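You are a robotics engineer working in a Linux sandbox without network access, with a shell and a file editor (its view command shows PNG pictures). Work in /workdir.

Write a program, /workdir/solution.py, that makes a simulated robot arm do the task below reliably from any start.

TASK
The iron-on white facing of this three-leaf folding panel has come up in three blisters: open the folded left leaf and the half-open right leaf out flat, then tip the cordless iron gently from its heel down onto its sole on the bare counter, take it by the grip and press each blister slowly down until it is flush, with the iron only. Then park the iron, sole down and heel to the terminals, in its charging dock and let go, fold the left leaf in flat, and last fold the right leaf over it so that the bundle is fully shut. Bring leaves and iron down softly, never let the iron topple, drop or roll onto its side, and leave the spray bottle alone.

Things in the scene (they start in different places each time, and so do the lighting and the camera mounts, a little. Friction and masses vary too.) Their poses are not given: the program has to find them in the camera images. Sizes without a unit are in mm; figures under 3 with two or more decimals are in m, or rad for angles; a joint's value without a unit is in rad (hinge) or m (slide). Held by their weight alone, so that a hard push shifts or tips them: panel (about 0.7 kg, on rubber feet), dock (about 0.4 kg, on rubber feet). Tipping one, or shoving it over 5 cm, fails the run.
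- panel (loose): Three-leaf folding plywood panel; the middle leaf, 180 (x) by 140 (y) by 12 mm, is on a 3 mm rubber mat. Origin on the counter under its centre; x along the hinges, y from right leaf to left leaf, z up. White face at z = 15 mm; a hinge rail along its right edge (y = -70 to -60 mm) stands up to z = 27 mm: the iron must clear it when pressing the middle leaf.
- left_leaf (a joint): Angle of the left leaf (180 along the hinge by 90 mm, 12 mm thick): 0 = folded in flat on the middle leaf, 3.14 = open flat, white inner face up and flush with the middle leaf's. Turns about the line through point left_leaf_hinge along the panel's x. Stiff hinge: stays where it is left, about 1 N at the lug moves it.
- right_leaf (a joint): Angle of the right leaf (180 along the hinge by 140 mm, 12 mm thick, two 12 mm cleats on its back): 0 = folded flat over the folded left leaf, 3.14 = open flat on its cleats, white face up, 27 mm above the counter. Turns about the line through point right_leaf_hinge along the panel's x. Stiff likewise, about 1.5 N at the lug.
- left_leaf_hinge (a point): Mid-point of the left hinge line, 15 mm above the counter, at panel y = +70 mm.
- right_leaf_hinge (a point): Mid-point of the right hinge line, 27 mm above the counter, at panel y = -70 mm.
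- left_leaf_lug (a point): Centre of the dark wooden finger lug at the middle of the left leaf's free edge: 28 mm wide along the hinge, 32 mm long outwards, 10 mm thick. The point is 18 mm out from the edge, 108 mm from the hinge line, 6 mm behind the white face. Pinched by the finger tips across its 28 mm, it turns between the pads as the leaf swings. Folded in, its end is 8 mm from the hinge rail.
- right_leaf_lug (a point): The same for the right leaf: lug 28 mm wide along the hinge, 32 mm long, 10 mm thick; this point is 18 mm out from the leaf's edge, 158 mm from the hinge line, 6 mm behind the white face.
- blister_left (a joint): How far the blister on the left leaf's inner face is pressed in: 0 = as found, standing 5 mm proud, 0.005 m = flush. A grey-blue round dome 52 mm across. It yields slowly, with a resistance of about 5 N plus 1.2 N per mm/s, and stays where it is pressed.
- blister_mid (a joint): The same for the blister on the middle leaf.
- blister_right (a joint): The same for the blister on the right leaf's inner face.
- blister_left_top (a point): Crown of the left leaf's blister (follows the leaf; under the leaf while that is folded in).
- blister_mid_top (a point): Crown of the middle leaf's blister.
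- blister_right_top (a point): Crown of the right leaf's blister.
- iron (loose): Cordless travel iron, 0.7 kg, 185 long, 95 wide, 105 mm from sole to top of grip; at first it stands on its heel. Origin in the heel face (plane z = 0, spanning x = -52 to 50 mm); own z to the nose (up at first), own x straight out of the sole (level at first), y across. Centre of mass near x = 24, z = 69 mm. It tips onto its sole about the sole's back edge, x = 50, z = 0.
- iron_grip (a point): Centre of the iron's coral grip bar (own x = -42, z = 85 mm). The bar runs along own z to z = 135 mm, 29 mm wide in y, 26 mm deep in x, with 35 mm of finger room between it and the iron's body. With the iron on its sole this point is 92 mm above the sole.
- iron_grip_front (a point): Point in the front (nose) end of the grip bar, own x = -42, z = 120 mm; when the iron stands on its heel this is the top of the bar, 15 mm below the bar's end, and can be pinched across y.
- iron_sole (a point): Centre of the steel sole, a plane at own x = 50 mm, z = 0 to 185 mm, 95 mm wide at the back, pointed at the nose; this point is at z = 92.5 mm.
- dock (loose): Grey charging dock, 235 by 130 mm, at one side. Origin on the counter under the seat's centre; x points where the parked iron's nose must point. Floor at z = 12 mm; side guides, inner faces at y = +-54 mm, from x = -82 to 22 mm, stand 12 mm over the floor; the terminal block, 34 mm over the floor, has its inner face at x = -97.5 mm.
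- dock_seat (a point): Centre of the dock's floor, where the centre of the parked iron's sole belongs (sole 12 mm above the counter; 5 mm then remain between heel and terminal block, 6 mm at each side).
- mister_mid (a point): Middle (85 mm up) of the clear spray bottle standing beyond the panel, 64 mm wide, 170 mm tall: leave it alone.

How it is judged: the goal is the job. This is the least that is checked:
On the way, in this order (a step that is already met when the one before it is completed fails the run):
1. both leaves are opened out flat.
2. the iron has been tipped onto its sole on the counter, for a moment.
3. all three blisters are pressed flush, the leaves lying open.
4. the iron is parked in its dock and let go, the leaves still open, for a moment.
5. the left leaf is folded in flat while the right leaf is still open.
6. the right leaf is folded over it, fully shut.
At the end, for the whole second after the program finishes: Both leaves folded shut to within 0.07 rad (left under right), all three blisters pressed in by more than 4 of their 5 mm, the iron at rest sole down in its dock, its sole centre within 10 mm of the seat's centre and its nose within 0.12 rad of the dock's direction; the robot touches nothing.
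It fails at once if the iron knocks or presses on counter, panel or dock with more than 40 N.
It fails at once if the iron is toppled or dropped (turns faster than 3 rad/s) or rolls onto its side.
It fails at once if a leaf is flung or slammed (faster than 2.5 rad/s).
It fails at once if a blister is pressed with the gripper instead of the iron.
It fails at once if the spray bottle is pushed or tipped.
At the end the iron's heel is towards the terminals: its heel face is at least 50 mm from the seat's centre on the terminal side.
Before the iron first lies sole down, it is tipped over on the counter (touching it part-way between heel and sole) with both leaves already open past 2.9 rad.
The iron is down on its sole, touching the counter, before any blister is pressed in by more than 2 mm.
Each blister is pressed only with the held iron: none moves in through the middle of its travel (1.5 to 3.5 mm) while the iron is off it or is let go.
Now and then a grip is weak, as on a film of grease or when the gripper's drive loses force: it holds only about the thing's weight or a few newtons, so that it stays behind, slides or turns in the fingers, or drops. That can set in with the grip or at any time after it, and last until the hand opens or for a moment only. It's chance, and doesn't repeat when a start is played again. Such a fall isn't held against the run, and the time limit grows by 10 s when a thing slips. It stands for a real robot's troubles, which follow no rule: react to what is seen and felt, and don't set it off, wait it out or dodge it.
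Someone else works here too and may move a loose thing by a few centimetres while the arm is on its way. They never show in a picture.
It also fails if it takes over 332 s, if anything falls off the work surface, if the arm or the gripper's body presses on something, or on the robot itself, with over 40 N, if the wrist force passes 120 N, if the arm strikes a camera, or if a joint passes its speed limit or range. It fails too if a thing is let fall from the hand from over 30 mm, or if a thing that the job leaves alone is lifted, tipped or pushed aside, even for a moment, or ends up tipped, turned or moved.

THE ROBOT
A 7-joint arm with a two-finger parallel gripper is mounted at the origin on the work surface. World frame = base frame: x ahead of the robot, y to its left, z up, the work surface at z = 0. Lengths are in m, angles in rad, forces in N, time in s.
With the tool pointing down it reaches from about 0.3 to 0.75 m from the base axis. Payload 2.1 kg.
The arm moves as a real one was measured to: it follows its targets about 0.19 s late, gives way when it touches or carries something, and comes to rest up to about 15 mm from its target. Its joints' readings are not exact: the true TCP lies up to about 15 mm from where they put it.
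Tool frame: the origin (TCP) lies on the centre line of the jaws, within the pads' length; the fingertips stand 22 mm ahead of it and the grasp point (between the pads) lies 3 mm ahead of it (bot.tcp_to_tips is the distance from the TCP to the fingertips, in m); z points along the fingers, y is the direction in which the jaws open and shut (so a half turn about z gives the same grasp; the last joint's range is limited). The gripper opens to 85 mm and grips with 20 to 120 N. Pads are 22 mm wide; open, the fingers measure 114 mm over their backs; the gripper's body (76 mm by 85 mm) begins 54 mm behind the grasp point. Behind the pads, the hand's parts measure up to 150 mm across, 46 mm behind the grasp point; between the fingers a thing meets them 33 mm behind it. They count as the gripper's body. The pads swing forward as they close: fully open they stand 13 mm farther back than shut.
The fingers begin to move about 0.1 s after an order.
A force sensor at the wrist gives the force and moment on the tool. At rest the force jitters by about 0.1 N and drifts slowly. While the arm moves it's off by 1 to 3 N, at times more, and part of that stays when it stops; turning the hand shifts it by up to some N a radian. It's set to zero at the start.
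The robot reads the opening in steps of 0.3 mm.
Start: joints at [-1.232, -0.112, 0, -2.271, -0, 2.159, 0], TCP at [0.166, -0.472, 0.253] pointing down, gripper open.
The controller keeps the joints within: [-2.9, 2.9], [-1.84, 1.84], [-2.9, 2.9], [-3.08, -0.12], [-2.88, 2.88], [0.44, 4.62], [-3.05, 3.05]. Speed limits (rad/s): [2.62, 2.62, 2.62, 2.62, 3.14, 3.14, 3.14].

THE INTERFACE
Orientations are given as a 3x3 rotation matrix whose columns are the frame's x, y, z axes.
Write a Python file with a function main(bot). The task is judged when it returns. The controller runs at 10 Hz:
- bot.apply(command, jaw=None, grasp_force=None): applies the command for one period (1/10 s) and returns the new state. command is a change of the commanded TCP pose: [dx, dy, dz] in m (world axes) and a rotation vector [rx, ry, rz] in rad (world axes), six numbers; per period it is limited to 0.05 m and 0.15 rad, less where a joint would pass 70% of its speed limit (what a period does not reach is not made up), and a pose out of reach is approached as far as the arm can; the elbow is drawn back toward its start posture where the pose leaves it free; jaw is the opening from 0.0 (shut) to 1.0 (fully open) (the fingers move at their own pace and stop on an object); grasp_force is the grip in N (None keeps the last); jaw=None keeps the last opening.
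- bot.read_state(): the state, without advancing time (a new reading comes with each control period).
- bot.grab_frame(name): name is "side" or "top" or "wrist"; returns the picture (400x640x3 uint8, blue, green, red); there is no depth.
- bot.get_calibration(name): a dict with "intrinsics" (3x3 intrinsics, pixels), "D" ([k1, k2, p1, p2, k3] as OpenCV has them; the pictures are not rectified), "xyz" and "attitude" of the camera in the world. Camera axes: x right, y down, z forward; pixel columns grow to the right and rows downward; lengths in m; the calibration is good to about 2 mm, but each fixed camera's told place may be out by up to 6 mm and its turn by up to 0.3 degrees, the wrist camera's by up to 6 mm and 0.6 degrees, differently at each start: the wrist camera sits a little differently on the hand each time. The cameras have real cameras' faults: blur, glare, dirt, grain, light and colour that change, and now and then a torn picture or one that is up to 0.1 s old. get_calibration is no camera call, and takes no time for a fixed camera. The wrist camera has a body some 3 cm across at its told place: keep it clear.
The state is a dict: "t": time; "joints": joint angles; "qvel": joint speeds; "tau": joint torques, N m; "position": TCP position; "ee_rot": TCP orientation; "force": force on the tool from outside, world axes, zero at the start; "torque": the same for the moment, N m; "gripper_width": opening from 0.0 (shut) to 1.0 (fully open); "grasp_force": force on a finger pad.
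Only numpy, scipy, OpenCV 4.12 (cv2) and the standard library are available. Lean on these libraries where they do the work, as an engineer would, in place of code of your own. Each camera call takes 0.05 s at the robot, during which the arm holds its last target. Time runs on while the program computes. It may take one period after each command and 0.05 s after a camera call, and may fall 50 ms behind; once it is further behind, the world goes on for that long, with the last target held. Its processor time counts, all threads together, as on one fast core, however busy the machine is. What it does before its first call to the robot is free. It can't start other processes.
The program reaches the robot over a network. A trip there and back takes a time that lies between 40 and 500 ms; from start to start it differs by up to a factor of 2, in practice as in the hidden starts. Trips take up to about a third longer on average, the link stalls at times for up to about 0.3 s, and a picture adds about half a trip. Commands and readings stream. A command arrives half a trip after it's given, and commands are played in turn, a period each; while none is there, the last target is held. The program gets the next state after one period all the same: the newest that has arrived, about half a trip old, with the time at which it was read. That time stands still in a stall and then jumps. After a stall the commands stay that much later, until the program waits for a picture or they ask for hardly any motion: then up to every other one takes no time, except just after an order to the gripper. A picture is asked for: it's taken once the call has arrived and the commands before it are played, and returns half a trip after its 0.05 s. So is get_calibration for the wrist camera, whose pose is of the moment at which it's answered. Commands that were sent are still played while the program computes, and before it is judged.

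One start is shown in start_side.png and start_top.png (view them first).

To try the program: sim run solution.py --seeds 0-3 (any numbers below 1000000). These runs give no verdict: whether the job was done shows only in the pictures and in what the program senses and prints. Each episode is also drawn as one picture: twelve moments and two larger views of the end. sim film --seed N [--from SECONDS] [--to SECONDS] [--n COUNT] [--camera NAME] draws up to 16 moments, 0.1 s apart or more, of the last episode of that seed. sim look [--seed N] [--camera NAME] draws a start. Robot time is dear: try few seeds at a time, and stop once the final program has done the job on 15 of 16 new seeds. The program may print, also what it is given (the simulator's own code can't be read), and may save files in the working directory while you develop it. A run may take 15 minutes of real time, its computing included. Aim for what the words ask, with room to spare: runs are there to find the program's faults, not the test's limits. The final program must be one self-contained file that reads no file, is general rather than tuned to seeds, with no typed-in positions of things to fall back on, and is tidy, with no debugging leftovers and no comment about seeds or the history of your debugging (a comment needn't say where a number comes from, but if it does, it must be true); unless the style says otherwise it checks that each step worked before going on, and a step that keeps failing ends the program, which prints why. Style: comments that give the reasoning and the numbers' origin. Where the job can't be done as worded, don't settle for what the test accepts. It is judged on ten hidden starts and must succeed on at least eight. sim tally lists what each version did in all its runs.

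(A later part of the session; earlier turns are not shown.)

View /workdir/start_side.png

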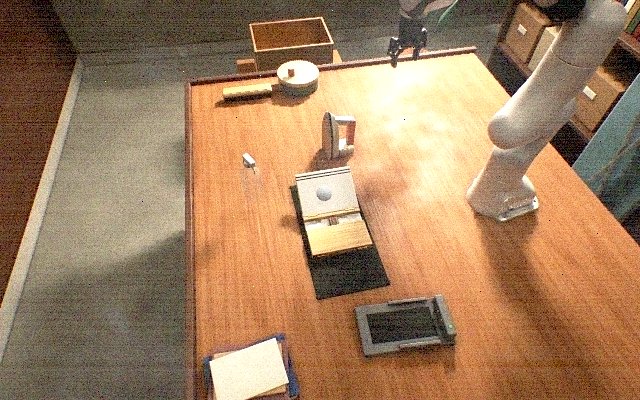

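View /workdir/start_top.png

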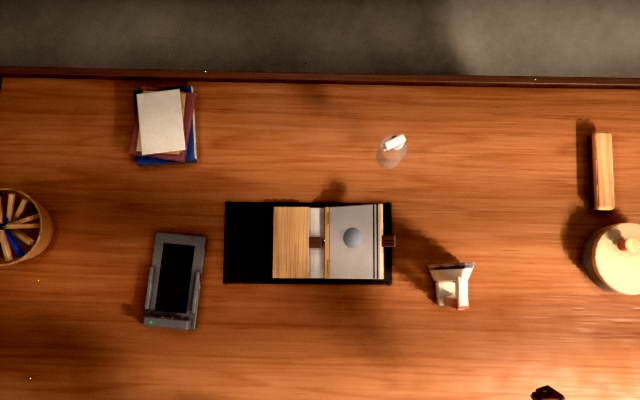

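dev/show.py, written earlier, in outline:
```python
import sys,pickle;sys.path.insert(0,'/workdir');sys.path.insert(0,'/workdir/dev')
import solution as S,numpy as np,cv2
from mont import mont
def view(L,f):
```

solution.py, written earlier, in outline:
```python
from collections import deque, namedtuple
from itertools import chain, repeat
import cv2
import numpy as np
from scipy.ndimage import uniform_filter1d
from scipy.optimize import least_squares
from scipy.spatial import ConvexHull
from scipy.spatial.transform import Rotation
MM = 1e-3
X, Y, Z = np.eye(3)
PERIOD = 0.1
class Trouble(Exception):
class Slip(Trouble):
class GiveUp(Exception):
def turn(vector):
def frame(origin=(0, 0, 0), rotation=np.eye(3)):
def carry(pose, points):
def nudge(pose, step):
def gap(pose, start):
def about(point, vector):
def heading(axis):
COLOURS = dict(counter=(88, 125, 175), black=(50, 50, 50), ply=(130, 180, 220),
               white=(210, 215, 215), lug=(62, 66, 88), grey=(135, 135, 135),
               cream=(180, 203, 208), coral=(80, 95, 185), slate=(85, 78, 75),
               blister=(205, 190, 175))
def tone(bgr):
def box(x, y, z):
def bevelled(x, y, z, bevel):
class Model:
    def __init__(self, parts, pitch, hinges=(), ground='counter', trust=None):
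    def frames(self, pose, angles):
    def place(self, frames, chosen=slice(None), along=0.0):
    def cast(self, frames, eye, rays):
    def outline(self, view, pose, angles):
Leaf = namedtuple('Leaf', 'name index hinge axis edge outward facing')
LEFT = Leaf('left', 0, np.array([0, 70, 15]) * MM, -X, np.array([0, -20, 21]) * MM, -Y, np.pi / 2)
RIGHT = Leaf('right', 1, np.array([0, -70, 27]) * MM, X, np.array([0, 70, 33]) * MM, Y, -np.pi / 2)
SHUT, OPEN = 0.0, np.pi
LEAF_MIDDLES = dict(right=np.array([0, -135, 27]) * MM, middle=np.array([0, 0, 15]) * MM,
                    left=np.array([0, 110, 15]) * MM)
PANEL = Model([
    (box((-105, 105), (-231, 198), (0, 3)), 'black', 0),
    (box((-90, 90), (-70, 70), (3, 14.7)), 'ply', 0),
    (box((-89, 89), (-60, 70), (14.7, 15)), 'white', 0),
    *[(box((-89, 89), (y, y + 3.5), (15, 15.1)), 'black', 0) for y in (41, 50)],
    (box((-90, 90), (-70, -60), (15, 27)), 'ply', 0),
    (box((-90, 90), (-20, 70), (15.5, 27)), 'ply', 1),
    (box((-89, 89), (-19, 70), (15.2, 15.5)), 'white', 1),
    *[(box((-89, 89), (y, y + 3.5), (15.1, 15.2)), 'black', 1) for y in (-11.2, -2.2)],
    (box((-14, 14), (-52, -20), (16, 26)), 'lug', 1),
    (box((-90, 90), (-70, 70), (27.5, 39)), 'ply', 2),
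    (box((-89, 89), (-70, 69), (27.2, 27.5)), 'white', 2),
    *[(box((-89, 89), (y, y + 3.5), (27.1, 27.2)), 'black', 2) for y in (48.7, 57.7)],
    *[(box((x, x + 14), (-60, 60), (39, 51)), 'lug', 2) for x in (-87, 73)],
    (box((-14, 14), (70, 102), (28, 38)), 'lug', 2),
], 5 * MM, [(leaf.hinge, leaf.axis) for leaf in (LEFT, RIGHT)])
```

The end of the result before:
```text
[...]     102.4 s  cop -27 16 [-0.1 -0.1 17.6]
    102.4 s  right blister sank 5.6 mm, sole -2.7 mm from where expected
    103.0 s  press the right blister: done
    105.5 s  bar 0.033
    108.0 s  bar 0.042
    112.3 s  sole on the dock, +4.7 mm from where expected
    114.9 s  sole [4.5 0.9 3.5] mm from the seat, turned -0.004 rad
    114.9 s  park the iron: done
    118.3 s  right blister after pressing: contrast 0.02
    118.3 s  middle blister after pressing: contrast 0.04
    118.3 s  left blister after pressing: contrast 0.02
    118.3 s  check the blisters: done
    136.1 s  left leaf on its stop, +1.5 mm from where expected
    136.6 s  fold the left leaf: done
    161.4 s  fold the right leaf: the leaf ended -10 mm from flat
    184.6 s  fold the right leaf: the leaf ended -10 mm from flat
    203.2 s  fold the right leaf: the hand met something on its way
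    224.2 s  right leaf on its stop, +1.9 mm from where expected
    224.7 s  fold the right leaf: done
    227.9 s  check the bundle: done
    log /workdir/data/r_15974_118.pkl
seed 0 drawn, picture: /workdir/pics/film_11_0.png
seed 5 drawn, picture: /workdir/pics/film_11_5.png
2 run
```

```bash
cd /workdir; R=data/r_15974_118.pkl; python3 dev/show.py $R steps 146 162 3; python3 dev/show.py $R fits | tail -22; R0=data/r_15972_860.pkl; python3 dev/show.py $R0 fits | tail -26;python3 dev/show.py $R0 steps 170 177 3; sim film --seed 5 --from 148 --to 161 --n 12 --camera wrist
```

```text
146.0 [ 560.7 -204.9   57.8] [ 0.2 -0.2  3.6] [ 0. -1.  1.] [ 0.2 -0.1  0.2] [ 0.02 -0.03 -0.01] 55.8 0 move<close_on<pull<tur
146.3 [ 560.6 -204.4   54.3] [0.2 0.3 9.7] [2. 0. 1.] [ 0.5 -0.3  0.3] [ 0.03 -0.05 -0.01] 55.8 0 move<close_on<pull<tur
146.6 [ 561.6 -204.6   44.9] [1.1 0.  2.1] [3. 1. 1.] [ 0.5 -0.5 -0.6] [ 0.01 -0.03 -0.02] 55.8 0 settle<close_on<pull<t
146.9 [ 561.8 -204.9   42.5] [ 1.3 -0.2 -0.3] [3. 0. 1.] [ 0.2 -0.1 -0.1] [ 0.01 -0.02 -0.01] 55.8 0 settle<close_on<pull<t
147.2 [ 562.  -205.    42.6] [ 1.5 -0.3 -0.2] [ 2. -0.  2.] [ 0.1 -0.2 -0.5] [ 0.   -0.01 -0.01] 55.8 0 settle<close_on<pull<t
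147.5 [ 562.  -205.1   42.6] [ 1.5 -0.4 -0.2] [1. 0. 4.] [ 0.1 -0.2 -0.4] [ 0.02 -0.01 -0.01] 55.8 0 settle<close_on<pull<t
147.8 [ 561.9 -205.2   42.6] [ 1.5 -0.5 -0.2] [0. 0. 5.] [ 0.1 -0.2 -0.3] [ 0.01 -0.01 -0.01] 55.8 0 settle<close_on<pull<t
148.1 [ 561.8 -205.2   42.5] [ 1.4 -0.5 -0.3] [0. 0. 5.] [ 0.1  0.  -0.2] [ 0.02 -0.02 -0.  ] 55.8 0 settle<close_on<pull<t
148.4 [ 560.9 -204.9   41.6] [ 0.5 -0.2 -1.2] [0. 1. 1.] [ 0.  -0.  -0.5] [ 0.02 -0.02 -0.02] 55.8 0 settle<close_on<pull<t
148.7 [ 560.4 -204.8   41.1] [-0.  -0.1 -1.6] [-0.  1. -1.] [ 0.1 -0.  -0.1] [ 0.02 -0.02 -0.01] 53.7 0 work_jaw<close_on<pull
149.0 [ 560.3 -204.8   41.2] [-0.1 -0.1 -1.5] [-1.  1. -0.] [0.1 0.2 0.6] [0.09 0.02 0.01] 27.2 24 work_jaw<close_on<pull
149.3 [ 560.3 -204.8   41.3] [-0.1 -0.1 -5.8] [-1.  1. -0.] [ 0.7  0.1 -1. ] [ 0.04 -0.14 -0.  ] 27.2 24 pull<turn_leaf<attempt
149.6 [ 560.4 -204.9   43.1] [ -0.1  -0.6 -16.9] [-3.  0.  0.] [ 0.7  0.3 -3.2] [ 0.01 -0.16 -0.04] 27.2 24 pull<turn_leaf<attempt
149.9 [ 560.2 -204.7   53.4] [ -0.4  -3.2 -26.8] [-8.  4. -1.] [ 0.5  1.5 -4.8] [ 0.03 -0.2   0.02] 27.2 24 pull<turn_leaf<attempt
150.2 [ 560.2 -201.9   74.2] [ -0.6  -8.1 -31.9] [-13.   9.  -0.] [ 0.9  0.8 -4.2] [-0.03 -0.11 -0.02] 27.2 24 pull<turn_leaf<attempt
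150.5 [ 560.4 -194.2  100.6] [ -0.9 -14.7 -33.8] [-12.  10.  -1.] [-0.3 -0.5 -4. ] [-0.29 -0.01 -0.04] 27.2 24 pull<turn_leaf<attempt
150.8 [ 561.  -179.8  129.3] [ -1.  -21.7 -32.2] [-12.  11.  -2.] [ 0.3  0.5 -4.3] [-0.47  0.01 -0.05] 27.2 24 pull<turn_leaf<attempt
151.1 [ 562.  -158.1  156.7] [ -0.9 -27.4 -27.1] [-14.  11.  -2.] [ 0.5 -2.2 -3.9] [-0.54 -0.03 -0.05] 27.2 23 pull<turn_leaf<attempt
151.4 [ 563.3 -130.7  179.1] [ -0.7 -30.1 -19.9] [-15.   9.  -1.] [-0.  -0.4 -4.1] [-0.55 -0.12 -0.02] 27.2 23 pull<turn_leaf<attempt
151.7 [563.5 -99.2 192.3] [ -1.4 -27.9 -14.9] [-14.  11.  -1.] [ 1.2 -1.2 -4.6] [-0.43 -0.16 -0.05] 27.2 22 pull<turn_leaf<attempt
152.0 [563.5 -69.6 198. ] [ -2.2 -23.1 -11.7] [-14.  13.  -1.] [-0.1 -1.6 -4.1] [-0.35 -0.12 -0.03] 27.2 22 pull<turn_leaf<attempt
152.3 [563.6 -45.9 199.8] [ -2.7 -17.5  -9.2] [-15.  14.  -1.] [ 0.6 -0.6 -4.9] [-0.35 -0.14 -0.04] 27.2 22 pull<turn_leaf<attempt
152.6 [563.5 -29.5 199. ] [ -3.2 -11.1  -8.9] [-16.  16.  -2.] [-0.4 -0.5 -4.3] [-0.29 -0.19 -0.04] 27.2 22 pull<turn_leaf<attempt
152.9 [563.2 -21.1 198.3] [-3.5 -4.6 -9.2] [-16.  17.  -3.] [-0.2 -0.8 -4.5] [-0.27 -0.24 -0.06] 27.2 22 pull<turn_leaf<attempt
153.2 [563.1 -19.4 198.2] [-3.6 -2.9 -9.4] [-16.  17.  -3.] [ 0.2 -1.1 -4.7] [-0.32 -0.24 -0.08] 27.2 22 work_jaw<pull<turn_lea
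153.5 [564.3 -17.6 202.8] [-2.4 -1.1 -4.8] [-17.   9.  -0.] [ 0.8  0.3 -0.1] [ 0.05 -0.06 -0.01] 55.8 0 work_jaw<pull<turn_lea
153.8 [564.9 -17.4 205.1] [-1.6  6.9 -3.9] [-18.   5.   0.] [ 0.3  0.4 -0.3] [ 0.07 -0.01 -0.01] 55.8 0 move<push<turn_leaf<at
154.1 [564.7 -30.3 208.4] [-1.  15.1 -4.6] [-13.   1.  -3.] [ 0.   1.  -0.1] [ 0.06 -0.02  0.  ] 55.8 0 move<push<turn_leaf<at
154.4 [566.1 -50.5 214.9] [ 0.5 -2.5  1.4] [-8. -1. -5.] [ 1.  -0.7  0.7] [-0.02 -0.05 -0.01] 55.8 0 work_jaw<push<turn_lea
154.7 [566.3 -52.2 215.5] [ 0.6 -4.2  2. ] [-7. -1. -4.] [ 0.2 -0.4  0.1] [ 0.01 -0.03 -0.01] 24.1 0 work_jaw<push<turn_lea
155.0 [566.3 -52.2 215.5] [ 0.6 -4.1  2. ] [-7. -1. -4.] [ 0.3 -0.2  0.1] [ 0.03 -0.03 -0.01] 0.0 0 work_jaw<push<turn_lea
155.3 [566.3 -51.8 215.5] [  0.2 -18.7   3. ] [-7. -1. -4.] [ 0.2 -0.4  0.2] [ 0.01 -0.02 -0.01] 0.0 0 move<push<turn_leaf<at
155.6 [566.8 -34.7 214.6] [ -0.1 -23.7   5.8] [-6.  0. -1.] [ 0.3 -0.2  0. ] [ 0.02 -0.03 -0.01] 0.0 0 move<push<turn_leaf<at
155.9 [565.6 -10.4 211.2] [ -2.  -20.8   9.1] [-4.  3. -1.] [-0.1 -0.1  0.1] [ 0.04 -0.04 -0.01] 0.0 0 move<push<turn_leaf<at
156.2 [566.1  10.4 204.2] [ -2.1 -20.3  11.8] [-3.  3. -2.] [ 1.5 -0.7 -0.4] [ 0.01 -0.04 -0.02] 0.0 0 move<push<turn_leaf<at
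156.5 [566.7  30.5 194.3] [ -2.2 -19.   14.2] [-3.  3. -2.] [-0.3 -0.1  0.4] [ 0.02 -0.04 -0.01] 0.0 0 move<push<turn_leaf<at
156.8 [567.1  48.9 181.9] [ -2.4 -17.5  16.6] [-4.  3. -2.] [0.4 0.4 0.3] [ 0.04 -0.04 -0.01] 0.0 0 move<push<turn_leaf<at
157.1 [567.4  65.4 167.1] [ -2.5 -15.7  18.7] [-4.  3. -2.] [ 1.1 -0.2  0.4] [ 0.04 -0.05 -0.02] 0.0 0 move<push<turn_leaf<at
157.4 [567.7  79.9 150.2] [ -2.6 -13.6  20.5] [-4.  3. -2.] [ 0.9 -0.1  0.6] [ 0.04 -0.06 -0.01] 0.0 0 move<push<turn_leaf<at
157.7 [567.8  92.5 131.5] [ -2.8 -10.8  22.1] [-4.  3. -2.] [ 0.7 -0.4  0.6] [ 0.03 -0.04 -0.02] 0.0 0 move<push<turn_leaf<at
158.0 [567.8 103.  111.4] [-3.1 -7.5 23.3] [-2.  3. -2.] [0.3 0.4 0.5] [ 0.03 -0.04 -0.01] 0.0 0 move<push<turn_leaf<at
158.3 [567.3 110.6  90.3] [-3.7 -3.  14.7] [-0.  4. -2.] [-0.3  0.4  0. ] [ 0.02 -0.04 -0.03] 0.0 0 move<push<turn_leaf<at
158.6 [566.7 112.9  76.8] [-4.3 -1.1  3.5] [-1.  5. -2.] [ 0.1 -0.3 -0.3] [ 0.03 -0.02 -0.01] 0.0 0 touch<push<turn_leaf<a
158.9 [567.3 112.5  76. ] [-3.8 -2.   6.2] [-2.  3. -1.] [ 0.1 -0.1  0.1] [ 0.04 -0.03  0.  ] 0.0 0 touch<push<turn_leaf<a
159.2 [567.3 112.7  72.7] [-3.8 -2.3  6.5] [-4.  2.  0.] [ 0.5  0.  -0.1] [ 0.03 -0.05 -0.01] 0.0 0 touch<push<turn_leaf<a
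159.5 [567.2 112.8  68.9] [-3.9 -2.4  6.3] [-6.  2.  1.] [0.1 0.  0.2] [ 0.04 -0.03 -0.  ] 0.0 0 touch<push<turn_leaf<a
159.8 [567.2 112.5  65.4] [-3.8 -2.7  6.4] [-7.  1.  1.] [-0.   0.1 -0.4] [ 0.03 -0.02 -0.  ] 0.0 0 touch<push<turn_leaf<a
160.1 [567.2 112.   61.8] [-3.8 -3.1  6.4] [-8.  1.  1.] [ 0.1 -0.2  0.1] [ 0.03 -0.02 -0.01] 0.0 0 touch<push<turn_leaf<a
160.4 [567.3 111.7  58.3] [-3.8 -3.5  6.5] [-9.  1.  2.] [0.1 0.1 0.6] [ 0.04 -0.03 -0.01] 0.0 0 touch<push<turn_leaf<a
160.7 [568.  111.5  55.3] [-3.1 -3.6  5.7] [-11.   0.   2.] [-2.9 -0.6  3.9] [-0.11  0.77  0.  ] 0.0 1 touch<push<turn_leaf<a
161.0 [568.  111.6  55.4] [-3.1 -3.6  5.8] [-12.   0.   3.] [-2.8 -0.6  4.4] [-0.07  0.72 -0.01] 0.0 2 touch<push<turn_leaf<a
161.3 [568.  111.6  55.4] [-3.1 -3.6  5.8] [-13.  -0.   3.] [-2.5 -0.6  4.6] [-0.04  0.73 -0.01] 0.0 2 touch<push<turn_leaf<a
161.6 [568.  111.6  55.4] [ 0. -0. -0.] [-1. -0.  0.] [-2.7 -0.2  4.7] [ 0.08  0.76 -0.01] 0.0 2 work_jaw<let_go<recove
161.9 [568.2 109.6  56.3] [ 0.3 -2.   1. ] [-5. -2. -1.] [ 0.3 -0.2  0.2] [ 0.04 -0.02 -0.01] 26.8 0 work_jaw<let_go<recove
9 46.2 IRON 0.8 [426.3 336.7   1.5] [-0.004 -0.006] -0.166 [] locate<home_in<tip_iron<attempt
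10 61.6 IRON 0.86 [475.2 327.5  53.1] [-0.002 -0.001] -0.171 [] locate<home_in<take_iron<press
11 70.6 PANEL 0.71 [573.8  32.2   4. ] [-0.002  0.001] -0.041 [3.144 3.129] locate<home_in<press<attempt
12 84.8 PANEL 0.89 [573.   33.9   2.7] [ 0.    -0.005] -0.043 [3.143 3.112] locate<home_in<press<attempt
13 95.3 PANEL 0.86 [569.2  30.    6.8] [-0.006 -0.006] -0.041 [3.142 3.135] locate<home_in<press<attempt
14 105.5 DOCK 0.95 [ 425.  -321.7    1.1] [-0.004 -0.001] -0.071 [] locate<park<attempt<iron_blisters
15 108.0 DOCK 0.97 [ 421.9 -322.     1.2] [-0.005  0.004] -0.078 [] locate<home_in<park<attempt
16 114.9 IRON 0.66 [ 332.  -313.6   66. ] [-0.009  0.017] -0.083 [] locate<check_parked<park<attempt
17 114.9 DOCK 1.0 [ 420.4 -321.4    2.1] [ 0.003 -0.001] -0.079 [] locate<check_parked<park<attempt
18 118.3 PANEL 0.91 [570.2  29.5   5.4] [0.001 0.   ] -0.047 [3.135 3.139] locate<survey_panel<check_leaves<check_b
19 122.4 PANEL 0.89 [573.8  33.1   4.8] [ 0.001 -0.001] -0.046 [3.137 3.139] locate<home_in<turn_leaf<attempt
20 143.6 PANEL 0.95 [568.2  27.4   7.3] [-0.008  0.004] -0.033 [0.    3.135] locate<home_in<turn_leaf<attempt
21 166.1 PANEL 0.31 [561.   41.2   1.9] [-0.011  0.01 ] -0.048 [0.003 1.462] locate<survey_panel<turn_leaf<attempt
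22 166.7 PANEL 0.87 [567.6 113.8   5.9] [-0.002 -0.   ] -0.049 [-0.012  2.023] locate<survey_panel<turn_leaf<attempt
23 171.3 PANEL 0.9 [568.  112.3   6. ] [-0.003 -0.002] -0.047 [-0.013  2.016] locate<home_in<turn_leaf<attempt
24 190.0 PANEL 0.35 [568.1 149.6   3.2] [-0.005  0.004] -0.055 [-0.01  1.43] locate<survey_panel<turn_leaf<attempt
25 190.6 PANEL 0.81 [570.2 204.2   5.6] [ 0.002 -0.001] -0.055 [-0.019  2.003] locate<survey_panel<turn_leaf<attempt
26 195.0 PANEL 0.84 [570.8 203.9   6.2] [-0.004 -0.002] -0.053 [0.001 1.995] locate<home_in<turn_leaf<attempt
27 207.6 PANEL 0.38 [570.1 249.6   2.5] [-0.005  0.007] -0.055 [0.007 1.33 ] locate<survey_panel<turn_leaf<attempt
28 208.2 PANEL 0.61 [573.1 294.3   6. ] [ 0.003 -0.   ] -0.056 [-0.024  1.811] locate<survey_panel<turn_leaf<attempt
29 212.4 PANEL 0.84 [573.2 294.6   6.9] [-0.004  0.   ] -0.052 [-0.027  1.799] locate<home_in<turn_leaf<attempt
30 227.9 PANEL 0.9 [573.9 352.3   5.8] [-0.009 -0.004] -0.054 [-0.026  0.019] locate<survey_panel<check_leaves<attempt
8 41.1 PANEL 0.91 [559.1   9.2   6. ] [0.    0.002] -0.091 [3.141 3.142] locate<survey_panel<check_leaves<find_bl
9 44.4 IRON 0.72 [ 443.7 -326.6    4.6] [-0.002  0.001] 0.096 [] locate<tip_iron<attempt<run
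10 48.2 IRON 0.57 [ 441.5 -323.3    2.8] [-0.009  0.004] 0.09 [] locate<home_in<tip_iron<attempt
11 66.3 IRON 0.54 [ 484.1 -320.9   54.6] [-0.005  0.004] 0.082 [] locate<home_in<take_iron<press
12 75.1 PANEL 0.9 [558.3   9.8   5.7] [-0.001  0.001] -0.087 [3.141 3.126] locate<home_in<press<attempt
13 95.6 IRON 0.54 [433.1  17.7  77. ] [-0.    -0.006] -0.076 [] locate<take_iron<press<attempt
14 97.2 IRON 0.63 [440.7  19.8  64.8] [-0.005  0.007] -0.086 [] locate<home_in<take_iron<press
15 98.5 IRON 0.62 [439.5  19.5  66.7] [-0.003  0.003] -0.087 [] locate<home_in<take_iron<press
16 104.8 PANEL 0.79 [560.6  12.6   4.2] [-0.004 -0.004] -0.088 [3.141 3.136] locate<home_in<press<attempt
17 115.1 PANEL 0.79 [562.7  11.3   2.1] [-0.006 -0.003] -0.087 [3.132 3.133] locate<home_in<press<attempt
18 125.3 DOCK 0.89 [456.7 350.8   4.4] [-0.001 -0.005] -0.142 [] locate<park<attempt<iron_blisters
19 127.4 DOCK 0.95 [458.4 350.5   3.6] [ 0.005 -0.004] -0.14 [] locate<home_in<park<attempt
20 134.7 IRON 0.51 [366.7 358.4  71.1] [0.008 0.009] -0.132 [] locate<check_parked<park<attempt
21 134.7 DOCK 0.99 [457.1 349.6   2.2] [ 0.001 -0.011] -0.14 [] locate<check_parked<park<attempt
22 138.1 PANEL 0.93 [558.6   9.8   5.6] [-0.001  0.001] -0.091 [3.14 3.14] locate<survey_panel<check_leaves<check_b
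23 142.4 PANEL 0.89 [565.4  13.1   4.9] [ 0.002 -0.001] -0.084 [3.136 3.14 ] locate<home_in<turn_leaf<attempt
24 162.0 PANEL 0.89 [557.3  -0.9   5.9] [-0.004 -0.   ] -0.088 [0.    3.133] locate<home_in<turn_leaf<attempt
25 163.8 PANEL 0.9 [555.7  -1.6   5.9] [-0.004 -0.   ] -0.084 [0.   3.13] locate<home_in<turn_leaf<attempt
26 179.6 PANEL 0.4 [555.8  34.5   1.1] [-0.001  0.017] -0.092 [-0.003  1.436] locate<survey_panel<turn_leaf<attempt
27 180.2 PANEL 0.49 [558.2  64.9   4.8] [0.008 0.001] -0.091 [-0.027  3.115] locate<survey_panel<turn_leaf<attempt
28 185.2 PANEL 0.21 [553.2  39.5   4.9] [-0.002  0.   ] -0.08 [-0.027  3.107] locate<home_in<turn_leaf<attempt
29 185.6 PANEL 0.21 [553.1  39.2   4.9] [-0.002 -0.   ] -0.079 [-0.027  3.114] locate<home_in<turn_leaf<attempt
30 186.6 PANEL 0.21 [553.1  39.4   5. ] [-0.002  0.   ] -0.079 [-0.027  3.109] locate<home_in<turn_leaf<attempt
31 193.1 PANEL 0.55 [558.1  67.1   4.1] [-0.003 -0.008] -0.089 [-0.03   1.701] locate<survey_panel<turn_leaf<attempt
32 196.7 PANEL 0.64 [558.1  68.4   5.1] [-0.001 -0.005] -0.089 [-0.013  1.681] locate<home_in<turn_leaf<attempt
33 214.4 PANEL 0.8 [554.7  65.7   3.9] [-0.002 -0.006] -0.095 [-0.015  0.012] locate<survey_panel<check_leaves<attempt
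170.0 [ 537.3 -223.    99.6] [ -1.  -15.4 -34.7] [-10.   9.   1.] [ 0.6 -0.5 -4.6] [-0.18 -0.06 -0.17] 27.2 24 pull<turn_leaf<attempt
170.3 [ 538.8 -208.8  128.5] [ -1.2 -22.7 -32.8] [-10.   9.   2.] [-0.4 -1.  -4.5] [-0.48 -0.01 -0.16] 27.2 23 pull<turn_leaf<attempt
170.6 [ 541.  -187.5  156.1] [ -1.3 -28.7 -27.3] [-12.   8.   3.] [ 0.6 -2.4 -3.3] [-0.53 -0.06 -0.11] 27.2 23 pull<turn_leaf<attempt
170.9 [ 543.7 -159.8  178.6] [ -1.2 -31.  -20. ] [-12.   7.   6.] [ 0.1 -1.8 -3.3] [-0.47 -0.13 -0.05] 27.2 22 pull<turn_leaf<attempt
171.2 [ 545.4 -128.6  192.3] [ -1.9 -28.8 -14.4] [-12.   9.   8.] [ 0.1 -1.5 -3.5] [-0.39 -0.13 -0.05] 27.2 21 pull<turn_leaf<attempt
171.5 [546.4 -98.8 197.6] [ -3.1 -23.8 -11.6] [-11.  13.   9.] [-0.4 -0.1 -4.5] [-0.25 -0.12 -0.01] 27.2 20 pull<turn_leaf<attempt
171.8 [547.7 -74.3 198.8] [ -3.3 -17.2  -9.7] [-11.  14.   9.] [ 0.4 -0.2 -4.8] [-0.24 -0.14 -0.03] 27.2 20 pull<turn_leaf<attempt
172.1 [548.6 -58.3 198.7] [ -3.2 -11.2  -8.7] [-14.  15.   9.] [-1.2 -1.4 -2.9] [-0.51  0.26  0.  ] 27.2 20 pull<turn_leaf<attempt
172.4 [549.2 -53.  200.4] [-2.8 -7.8 -6.6] [-18.  12.   7.] [-1.6 -2.1 -0.9] [-0.73  0.51 -0.02] 27.2 21 pull<turn_leaf<attempt
172.7 [549.3 -51.5 200.9] [-2.6 -6.3 -6.1] [-19.  11.   7.] [-1.6 -2.  -1. ] [-0.76  0.51 -0.03] 27.2 21 work_jaw<pull<turn_lea
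173.0 [550.1 -47.  202.6] [-1.9 -1.8 -4.4] [-19.   8.  11.] [0.5 0.5 0.2] [ 0.08 -0.02  0.  ] 55.2 0 work_jaw<pull<turn_lea
173.3 [550.5 -45.7 203.6] [-1.3  2.2 -3.9] [-20.   6.  12.] [-0.   0.3 -0.3] [ 0.07 -0.03  0.  ] 55.8 0 move<push<turn_leaf<at
173.6 [550.3 -51.8 205.5] [ 0.3 16.9 -6. ] [-16.   3.   5.] [-0.   0.7 -0.6] [ 0.1  -0.02  0.  ] 55.8 0 move<push<turn_leaf<at
173.9 [549.1 -72.5 212.3] [-0.2  4.2 -0.6] [-6. -0. -2.] [ 0.2 -0.5 -0.1] [ 0.01 -0.02  0.  ] 55.8 0 move<push<turn_leaf<at
174.2 [549.7 -80.3 215.2] [ 0.4 -3.6  2.3] [-5. -2. -2.] [ 0.2 -0.  -0.4] [ 0.04 -0.02  0.  ] 41.7 0 work_jaw<push<turn_lea
174.5 [549.7 -80.2 215.2] [ 0.4 -3.5  2.2] [-4. -2. -2.] [ 0.1  0.4 -0.2] [ 0.06 -0.02 -0.  ] 0.3 0 work_jaw<push<turn_lea
174.8 [549.7 -80.2 215.2] [ -0.3 -11.    2.6] [-4. -2. -2.] [ 0.1  0.3 -0.4] [ 0.04 -0.02  0.  ] 0.0 0 move<push<turn_leaf<at
175.1 [550.5 -75.1 215.7] [ -1.3 -28.1   5.9] [-4. -3. -1.] [-2.4 -3.3  3.5] [-0.7   0.67  0.  ] 0.0 2 move<push<turn_leaf<at
175.4 [552.6 -55.  221.3] [ -1.1 -29.7  17.2] [ -9. -12.  -1.] [-4.4 -2.9 11.1] [-0.89  1.4  -0.  ] 0.0 5 move<push<turn_leaf<at
175.7 [553.6 -42.6 225. ] [0.2 5.5 2.3] [-1. -2.  2.] [0.  0.4 0.5] [ 0.1   0.01 -0.  ] 0.0 0 work_jaw<let_go<recove
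176.0 [553.2 -47.5 225.1] [-0.1  0.6  2.4] [-1. -2. -7.] [0.  0.3 0.1] [ 0.06 -0.    0.01] 29.3 0 work_jaw<let_go<recove
176.3 [553.3 -47.5 225.2] [-0.1  0.6  2.4] [-1. -2. -7.] [0.  0.4 0.1] [ 0.07 -0.   -0.01] 55.8 0 work_jaw<let_go<recove
176.6 [553.4 -47.5 225.9] [  0.3   0.4 -16.8] [-1. -1. -7.] [-0.1  0.1  0.1] [ 0.05  0.01 -0.  ] 55.8 0 move<let_go<recover<at
176.9 [554.8 -48.3 243.9] [  2.1  -0.6 -22.1] [-3.  2. -5.] [-0.1 -0.1 -0.2] [ 0.06 -0.    0.01] 55.8 0 move<let_go<recover<at
picture: /workdir/pics/part_1_5.png
```

View /workdir/pics/part_1_5.png

```bash
cd /workdir; sim film --seed 5 --from 148.5 --to 154 --n 12 --camera side;python3 dev/show.py data/r_15972_860.pkl steps 164 170 3; python3 dev/show.py data/r_15972_860.pkl steps 147 152 3
```

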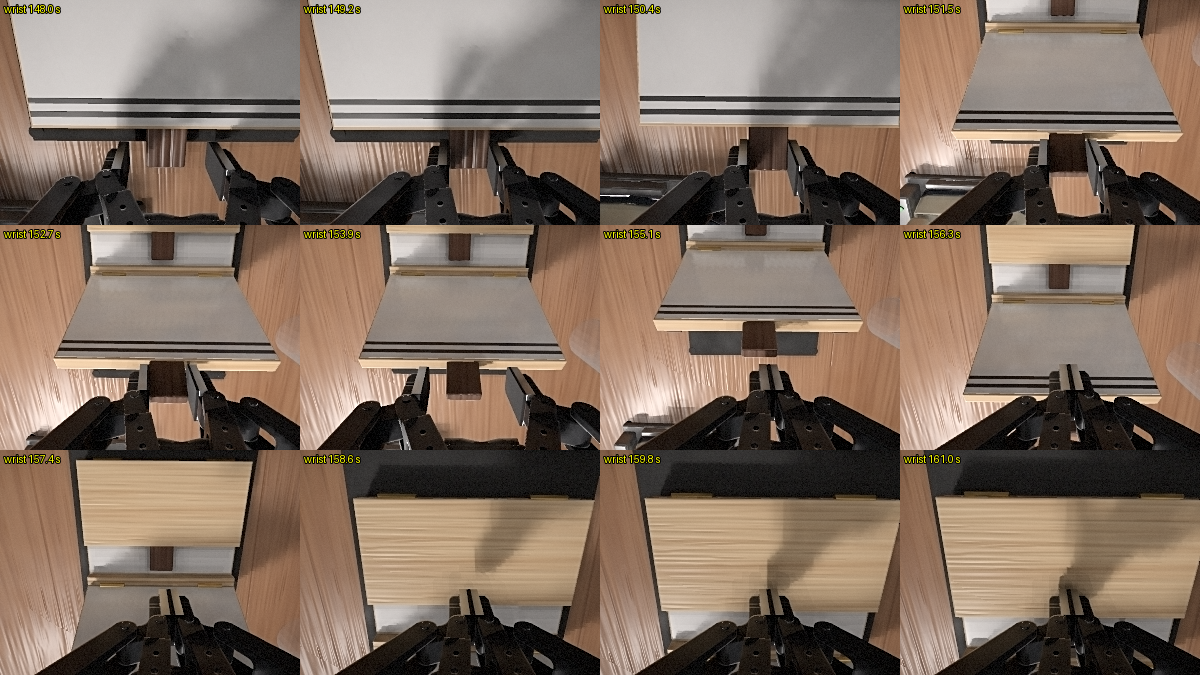

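```text
picture: /workdir/pics/part_2_5.png
164.0 [ 538.7 -229.    89.5] [ 1.6 -0.6  1.9] [-2. -2.  4.] [0.1 0.3 0.1] [ 0.04 -0.03  0.01] 55.8 0 move<close_on<pull<tur
164.3 [ 537.4 -228.6   88. ] [ 0.8  2.2 16.2] [ 0. -0.  1.] [-0.1  0.6 -0.2] [ 0.04 -0.03  0.01] 55.8 0 move<close_on<pull<tur
164.6 [ 535.1 -229.9   73.9] [-1.   2.9 15.3] [ 3.  1. -4.] [-0.  -0.3 -0.1] [ 0.04 -0.03 -0.  ] 55.8 0 move<close_on<pull<tur
164.9 [ 533.8 -230.7   59.3] [-2.3  2.2  1.3] [ 4.  3. -6.] [-0.4  0.2 -0.3] [ 0.03 -0.03  0.  ] 55.8 0 settle<close_on<pull<t
165.2 [ 534.3 -230.8   58.4] [-1.8  2.1  0.4] [ 4.  1. -6.] [0.3 0.1 0.2] [ 0.03 -0.04  0.  ] 55.8 0 settle<close_on<pull<t
165.5 [ 535.1 -231.5   59. ] [-1.   1.4  2.2] [ 2. -1. -5.] [0.4 0.3 0.1] [ 0.04 -0.04  0.  ] 55.8 0 move<close_on<pull<tur
165.8 [ 536.2 -232.5   58.8] [ 0.1  0.4 11.3] [ 1. -2. -3.] [-0.1 -0.1  0.2] [ 0.03 -0.02  0.01] 55.8 0 move<close_on<pull<tur
166.1 [ 537.5 -232.5   49.6] [1.4 0.4 6.6] [ 3. -0. -2.] [ 0.2 -0.2 -0.4] [ 0.03 -0.04  0.  ] 55.8 0 move<close_on<pull<tur
166.4 [ 537.6 -232.6   43.6] [1.5 0.3 0.6] [ 3.  1. -2.] [ 0.2 -0.2  0.1] [ 0.04 -0.03 -0.  ] 55.8 0 settle<close_on<pull<t
166.7 [ 537.8 -233.2   43.8] [ 1.7 -0.3  0.8] [ 1. -0.  0.] [ 0.  -0.2 -0.2] [ 0.04 -0.03 -0.01] 55.8 0 settle<close_on<pull<t
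167.0 [ 537.8 -233.6   43.8] [ 1.7 -0.7  0.8] [-0. -0.  2.] [ 0.4 -0.   0.1] [ 0.04 -0.04 -0.  ] 55.8 0 settle<close_on<pull<t
167.3 [ 537.7 -233.8   43.8] [ 1.6 -0.9  0.8] [-1.  0.  2.] [ 0.1 -0.   0.1] [ 0.03 -0.03 -0.  ] 55.8 0 settle<close_on<pull<t
167.6 [ 537.3 -233.7   43.4] [ 1.2 -0.8  0.4] [-0.  0.  2.] [ 0.2 -0.1 -0.1] [ 0.04 -0.03 -0.  ] 55.8 0 settle<close_on<pull<t
167.9 [ 536.2 -233.1   42.4] [ 0.1 -0.2 -0.7] [0. 1. 2.] [ 0.3  0.4 -0.2] [ 0.04 -0.03 -0.  ] 55.8 0 settle<close_on<pull<t
168.2 [ 535.9 -232.9   42. ] [-0.2  0.  -1. ] [0. 1. 2.] [ 0.4 -0.  -0. ] [ 0.04 -0.04  0.  ] 55.5 0 work_jaw<close_on<pull
168.5 [ 536.3 -233.    42.3] [ 0.2 -0.1 -0.7] [ 0. -1.  2.] [0.3 0.7 1.1] [ 0.13  0.05 -0.12] 27.2 25 work_jaw<close_on<pull
168.8 [ 536.4 -233.    42.3] [ 0.3 -0.  -5.1] [ 0. -1.  2.] [0.3 0.3 0.3] [ 0.1   0.04 -0.12] 27.2 25 pull<turn_leaf<attempt
169.1 [ 536.4 -233.    43.2] [  0.2  -0.6 -16.9] [-0. -2.  3.] [ 1.1  0.7 -2.8] [ 0.01 -0.2  -0.15] 27.2 24 pull<turn_leaf<attempt
169.4 [ 536.4 -232.8   53. ] [  0.   -3.3 -27.4] [-3.  2.  5.] [ 0.7  0.5 -3.5] [-0.02 -0.18 -0.2 ] 27.2 24 pull<turn_leaf<attempt
169.7 [ 536.6 -230.3   73.5] [ -0.4  -8.4 -32.7] [-10.   7.   2.] [ 0.6  0.  -3.6] [-0.07 -0.13 -0.18] 27.2 24 pull<turn_leaf<attempt
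147.1 [580.6 187.6  68.7] [  1.2   9.4 -27.3] [ 1.  4. -1.] [-0.8 -1.  -4.2] [ 0.17  0.19 -0.03] 27.2 23 pull<turn_leaf<attempt
147.3 [579.7 178.4  88.4] [  1.6  14.6 -26.5] [ 1.  6. -0.] [-1.4 -1.3 -4.2] [ 0.23  0.22 -0.02] 27.2 22 pull<turn_leaf<attempt
147.7 [578.6 164.1 107.8] [  2.1  19.  -22.8] [ 1.  6. -0.] [-0.9 -0.3 -2.5] [ 0.33  0.24 -0.03] 27.2 21 pull<turn_leaf<attempt
147.9 [577.2 146.  124.2] [  2.4  21.5 -17.4] [2. 6. 0.] [-0.8  0.3 -2. ] [ 0.45  0.23 -0.  ] 27.2 20 pull<turn_leaf<attempt
148.2 [575.5 126.1 136. ] [  2.4  21.7 -11.6] [3. 4. 1.] [-1.2  1.3 -2.4] [ 0.55  0.19 -0.02] 27.2 20 pull<turn_leaf<attempt
148.6 [574.1 106.9 142.7] [ 2.5 19.6 -6.9] [4. 2. 1.] [-0.6  0.5 -2. ] [ 0.62  0.14 -0.02] 27.2 20 pull<turn_leaf<attempt
148.8 [572.8  91.1 145.9] [ 2.2 16.2 -3.5] [7. 1. 1.] [-0.6  1.2 -1.2] [0.67 0.13 0.02] 27.2 20 pull<turn_leaf<attempt
149.2 [571.6  80.  147.9] [ 1.5 12.1 -0.8] [8. 0. 2.] [-0.5  2.  -0.3] [ 0.72  0.12 -0.02] 27.2 20 pull<turn_leaf<attempt
149.4 [570.8  73.7 148.5] [0.9 7.1 0.1] [8. 0. 2.] [-0.1  1.6  0.6] [ 0.76  0.08 -0.01] 27.2 20 pull<turn_leaf<attempt
149.8 [570.7  72.3 148.6] [0.8 5.7 0.1] [ 8. -0.  1.] [-0.7  1.5  0.3] [ 0.72  0.09 -0.01] 26.8 20 work_jaw<pull<turn_lea
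150.1 [570.   68.5 147.6] [ 0.1  1.9 -0.8] [ 8.  2. -1.] [-0.3 -1.2  0. ] [-0.06  0.1   0.01] 55.2 0 work_jaw<pull<turn_lea
150.3 [570.1  66.8 147.5] [-0.1 -2.4 -1.1] [ 8.  2. -2.] [-0.4 -0.7  0.2] [-0.05  0.11  0.01] 55.8 0 move<push<turn_leaf<at
150.7 [570.   70.7 147.9] [ -1.9 -19.7  -2. ] [ 8.  2. -1.] [-0.4 -1.7 -0.2] [-0.11  0.12  0.01] 55.8 0 move<push<turn_leaf<at
150.9 [571.4  93.1 151.5] [-1.2 -5.1  1.2] [ 3. -4.  5.] [-0.5 -0.4  0. ] [-0.01  0.12  0.01] 55.8 0 work_jaw<push<turn_lea
151.2 [572.2 101.  151.5] [-0.4  2.9  1.2] [ 1. -4.  6.] [-0.4 -0.9 -0.2] [-0.03  0.12  0.01] 26.5 0 work_jaw<push<turn_lea
151.6 [571.8 101.1 151.1] [-0.7  2.9  0.8] [ 1. -3.  5.] [-0.7 -0.3 -0.2] [0.07 0.2  0.  ] 0.0 0 work_jaw<push<turn_lea
151.8 [571.9 100.8 151.1] [ 0.6 17.6  0.8] [ 1. -3.  5.] [-1.3  0.5  0.4] [ 0.23  0.32 -0.  ] 0.0 0 move<push<turn_leaf<at
```

```bash
cd /workdir; cat > dev/t8.py <<'E'
from show import *
from solution import *
L=pickle.load(open('data/r_15972_860.pkl','rb'));F=L['fits']
used={f['view'] for f in F};a=F[11]['view'];ims=[]
for k in range(a+1,a+5):
    v=View(*L['views'][k]);red=cv2.GaussianBlur(v.tones[...,2],None,1.5)
    ims.append(np.vstack([v.picture[60:260,250:470],cv2.cvtColor(np.uint8(np.clip(red[60:260,250:470]*400+80,0,255)),8)]))
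r=[view(L,F[22]).picture[40:280,90:580]]
L=pickle.load(open('data/r_15974_118.pkl','rb'));r.append(view(L,L['fits'][18]).picture[40:280,90:580])
cv2.imwrite('m.png',np.vstack([np.pad(np.hstack(ims),((0,0),(0,100),(0,0))),np.hstack(r)]))
E
python3 dev/t8.py
```

View /workdir/m.png

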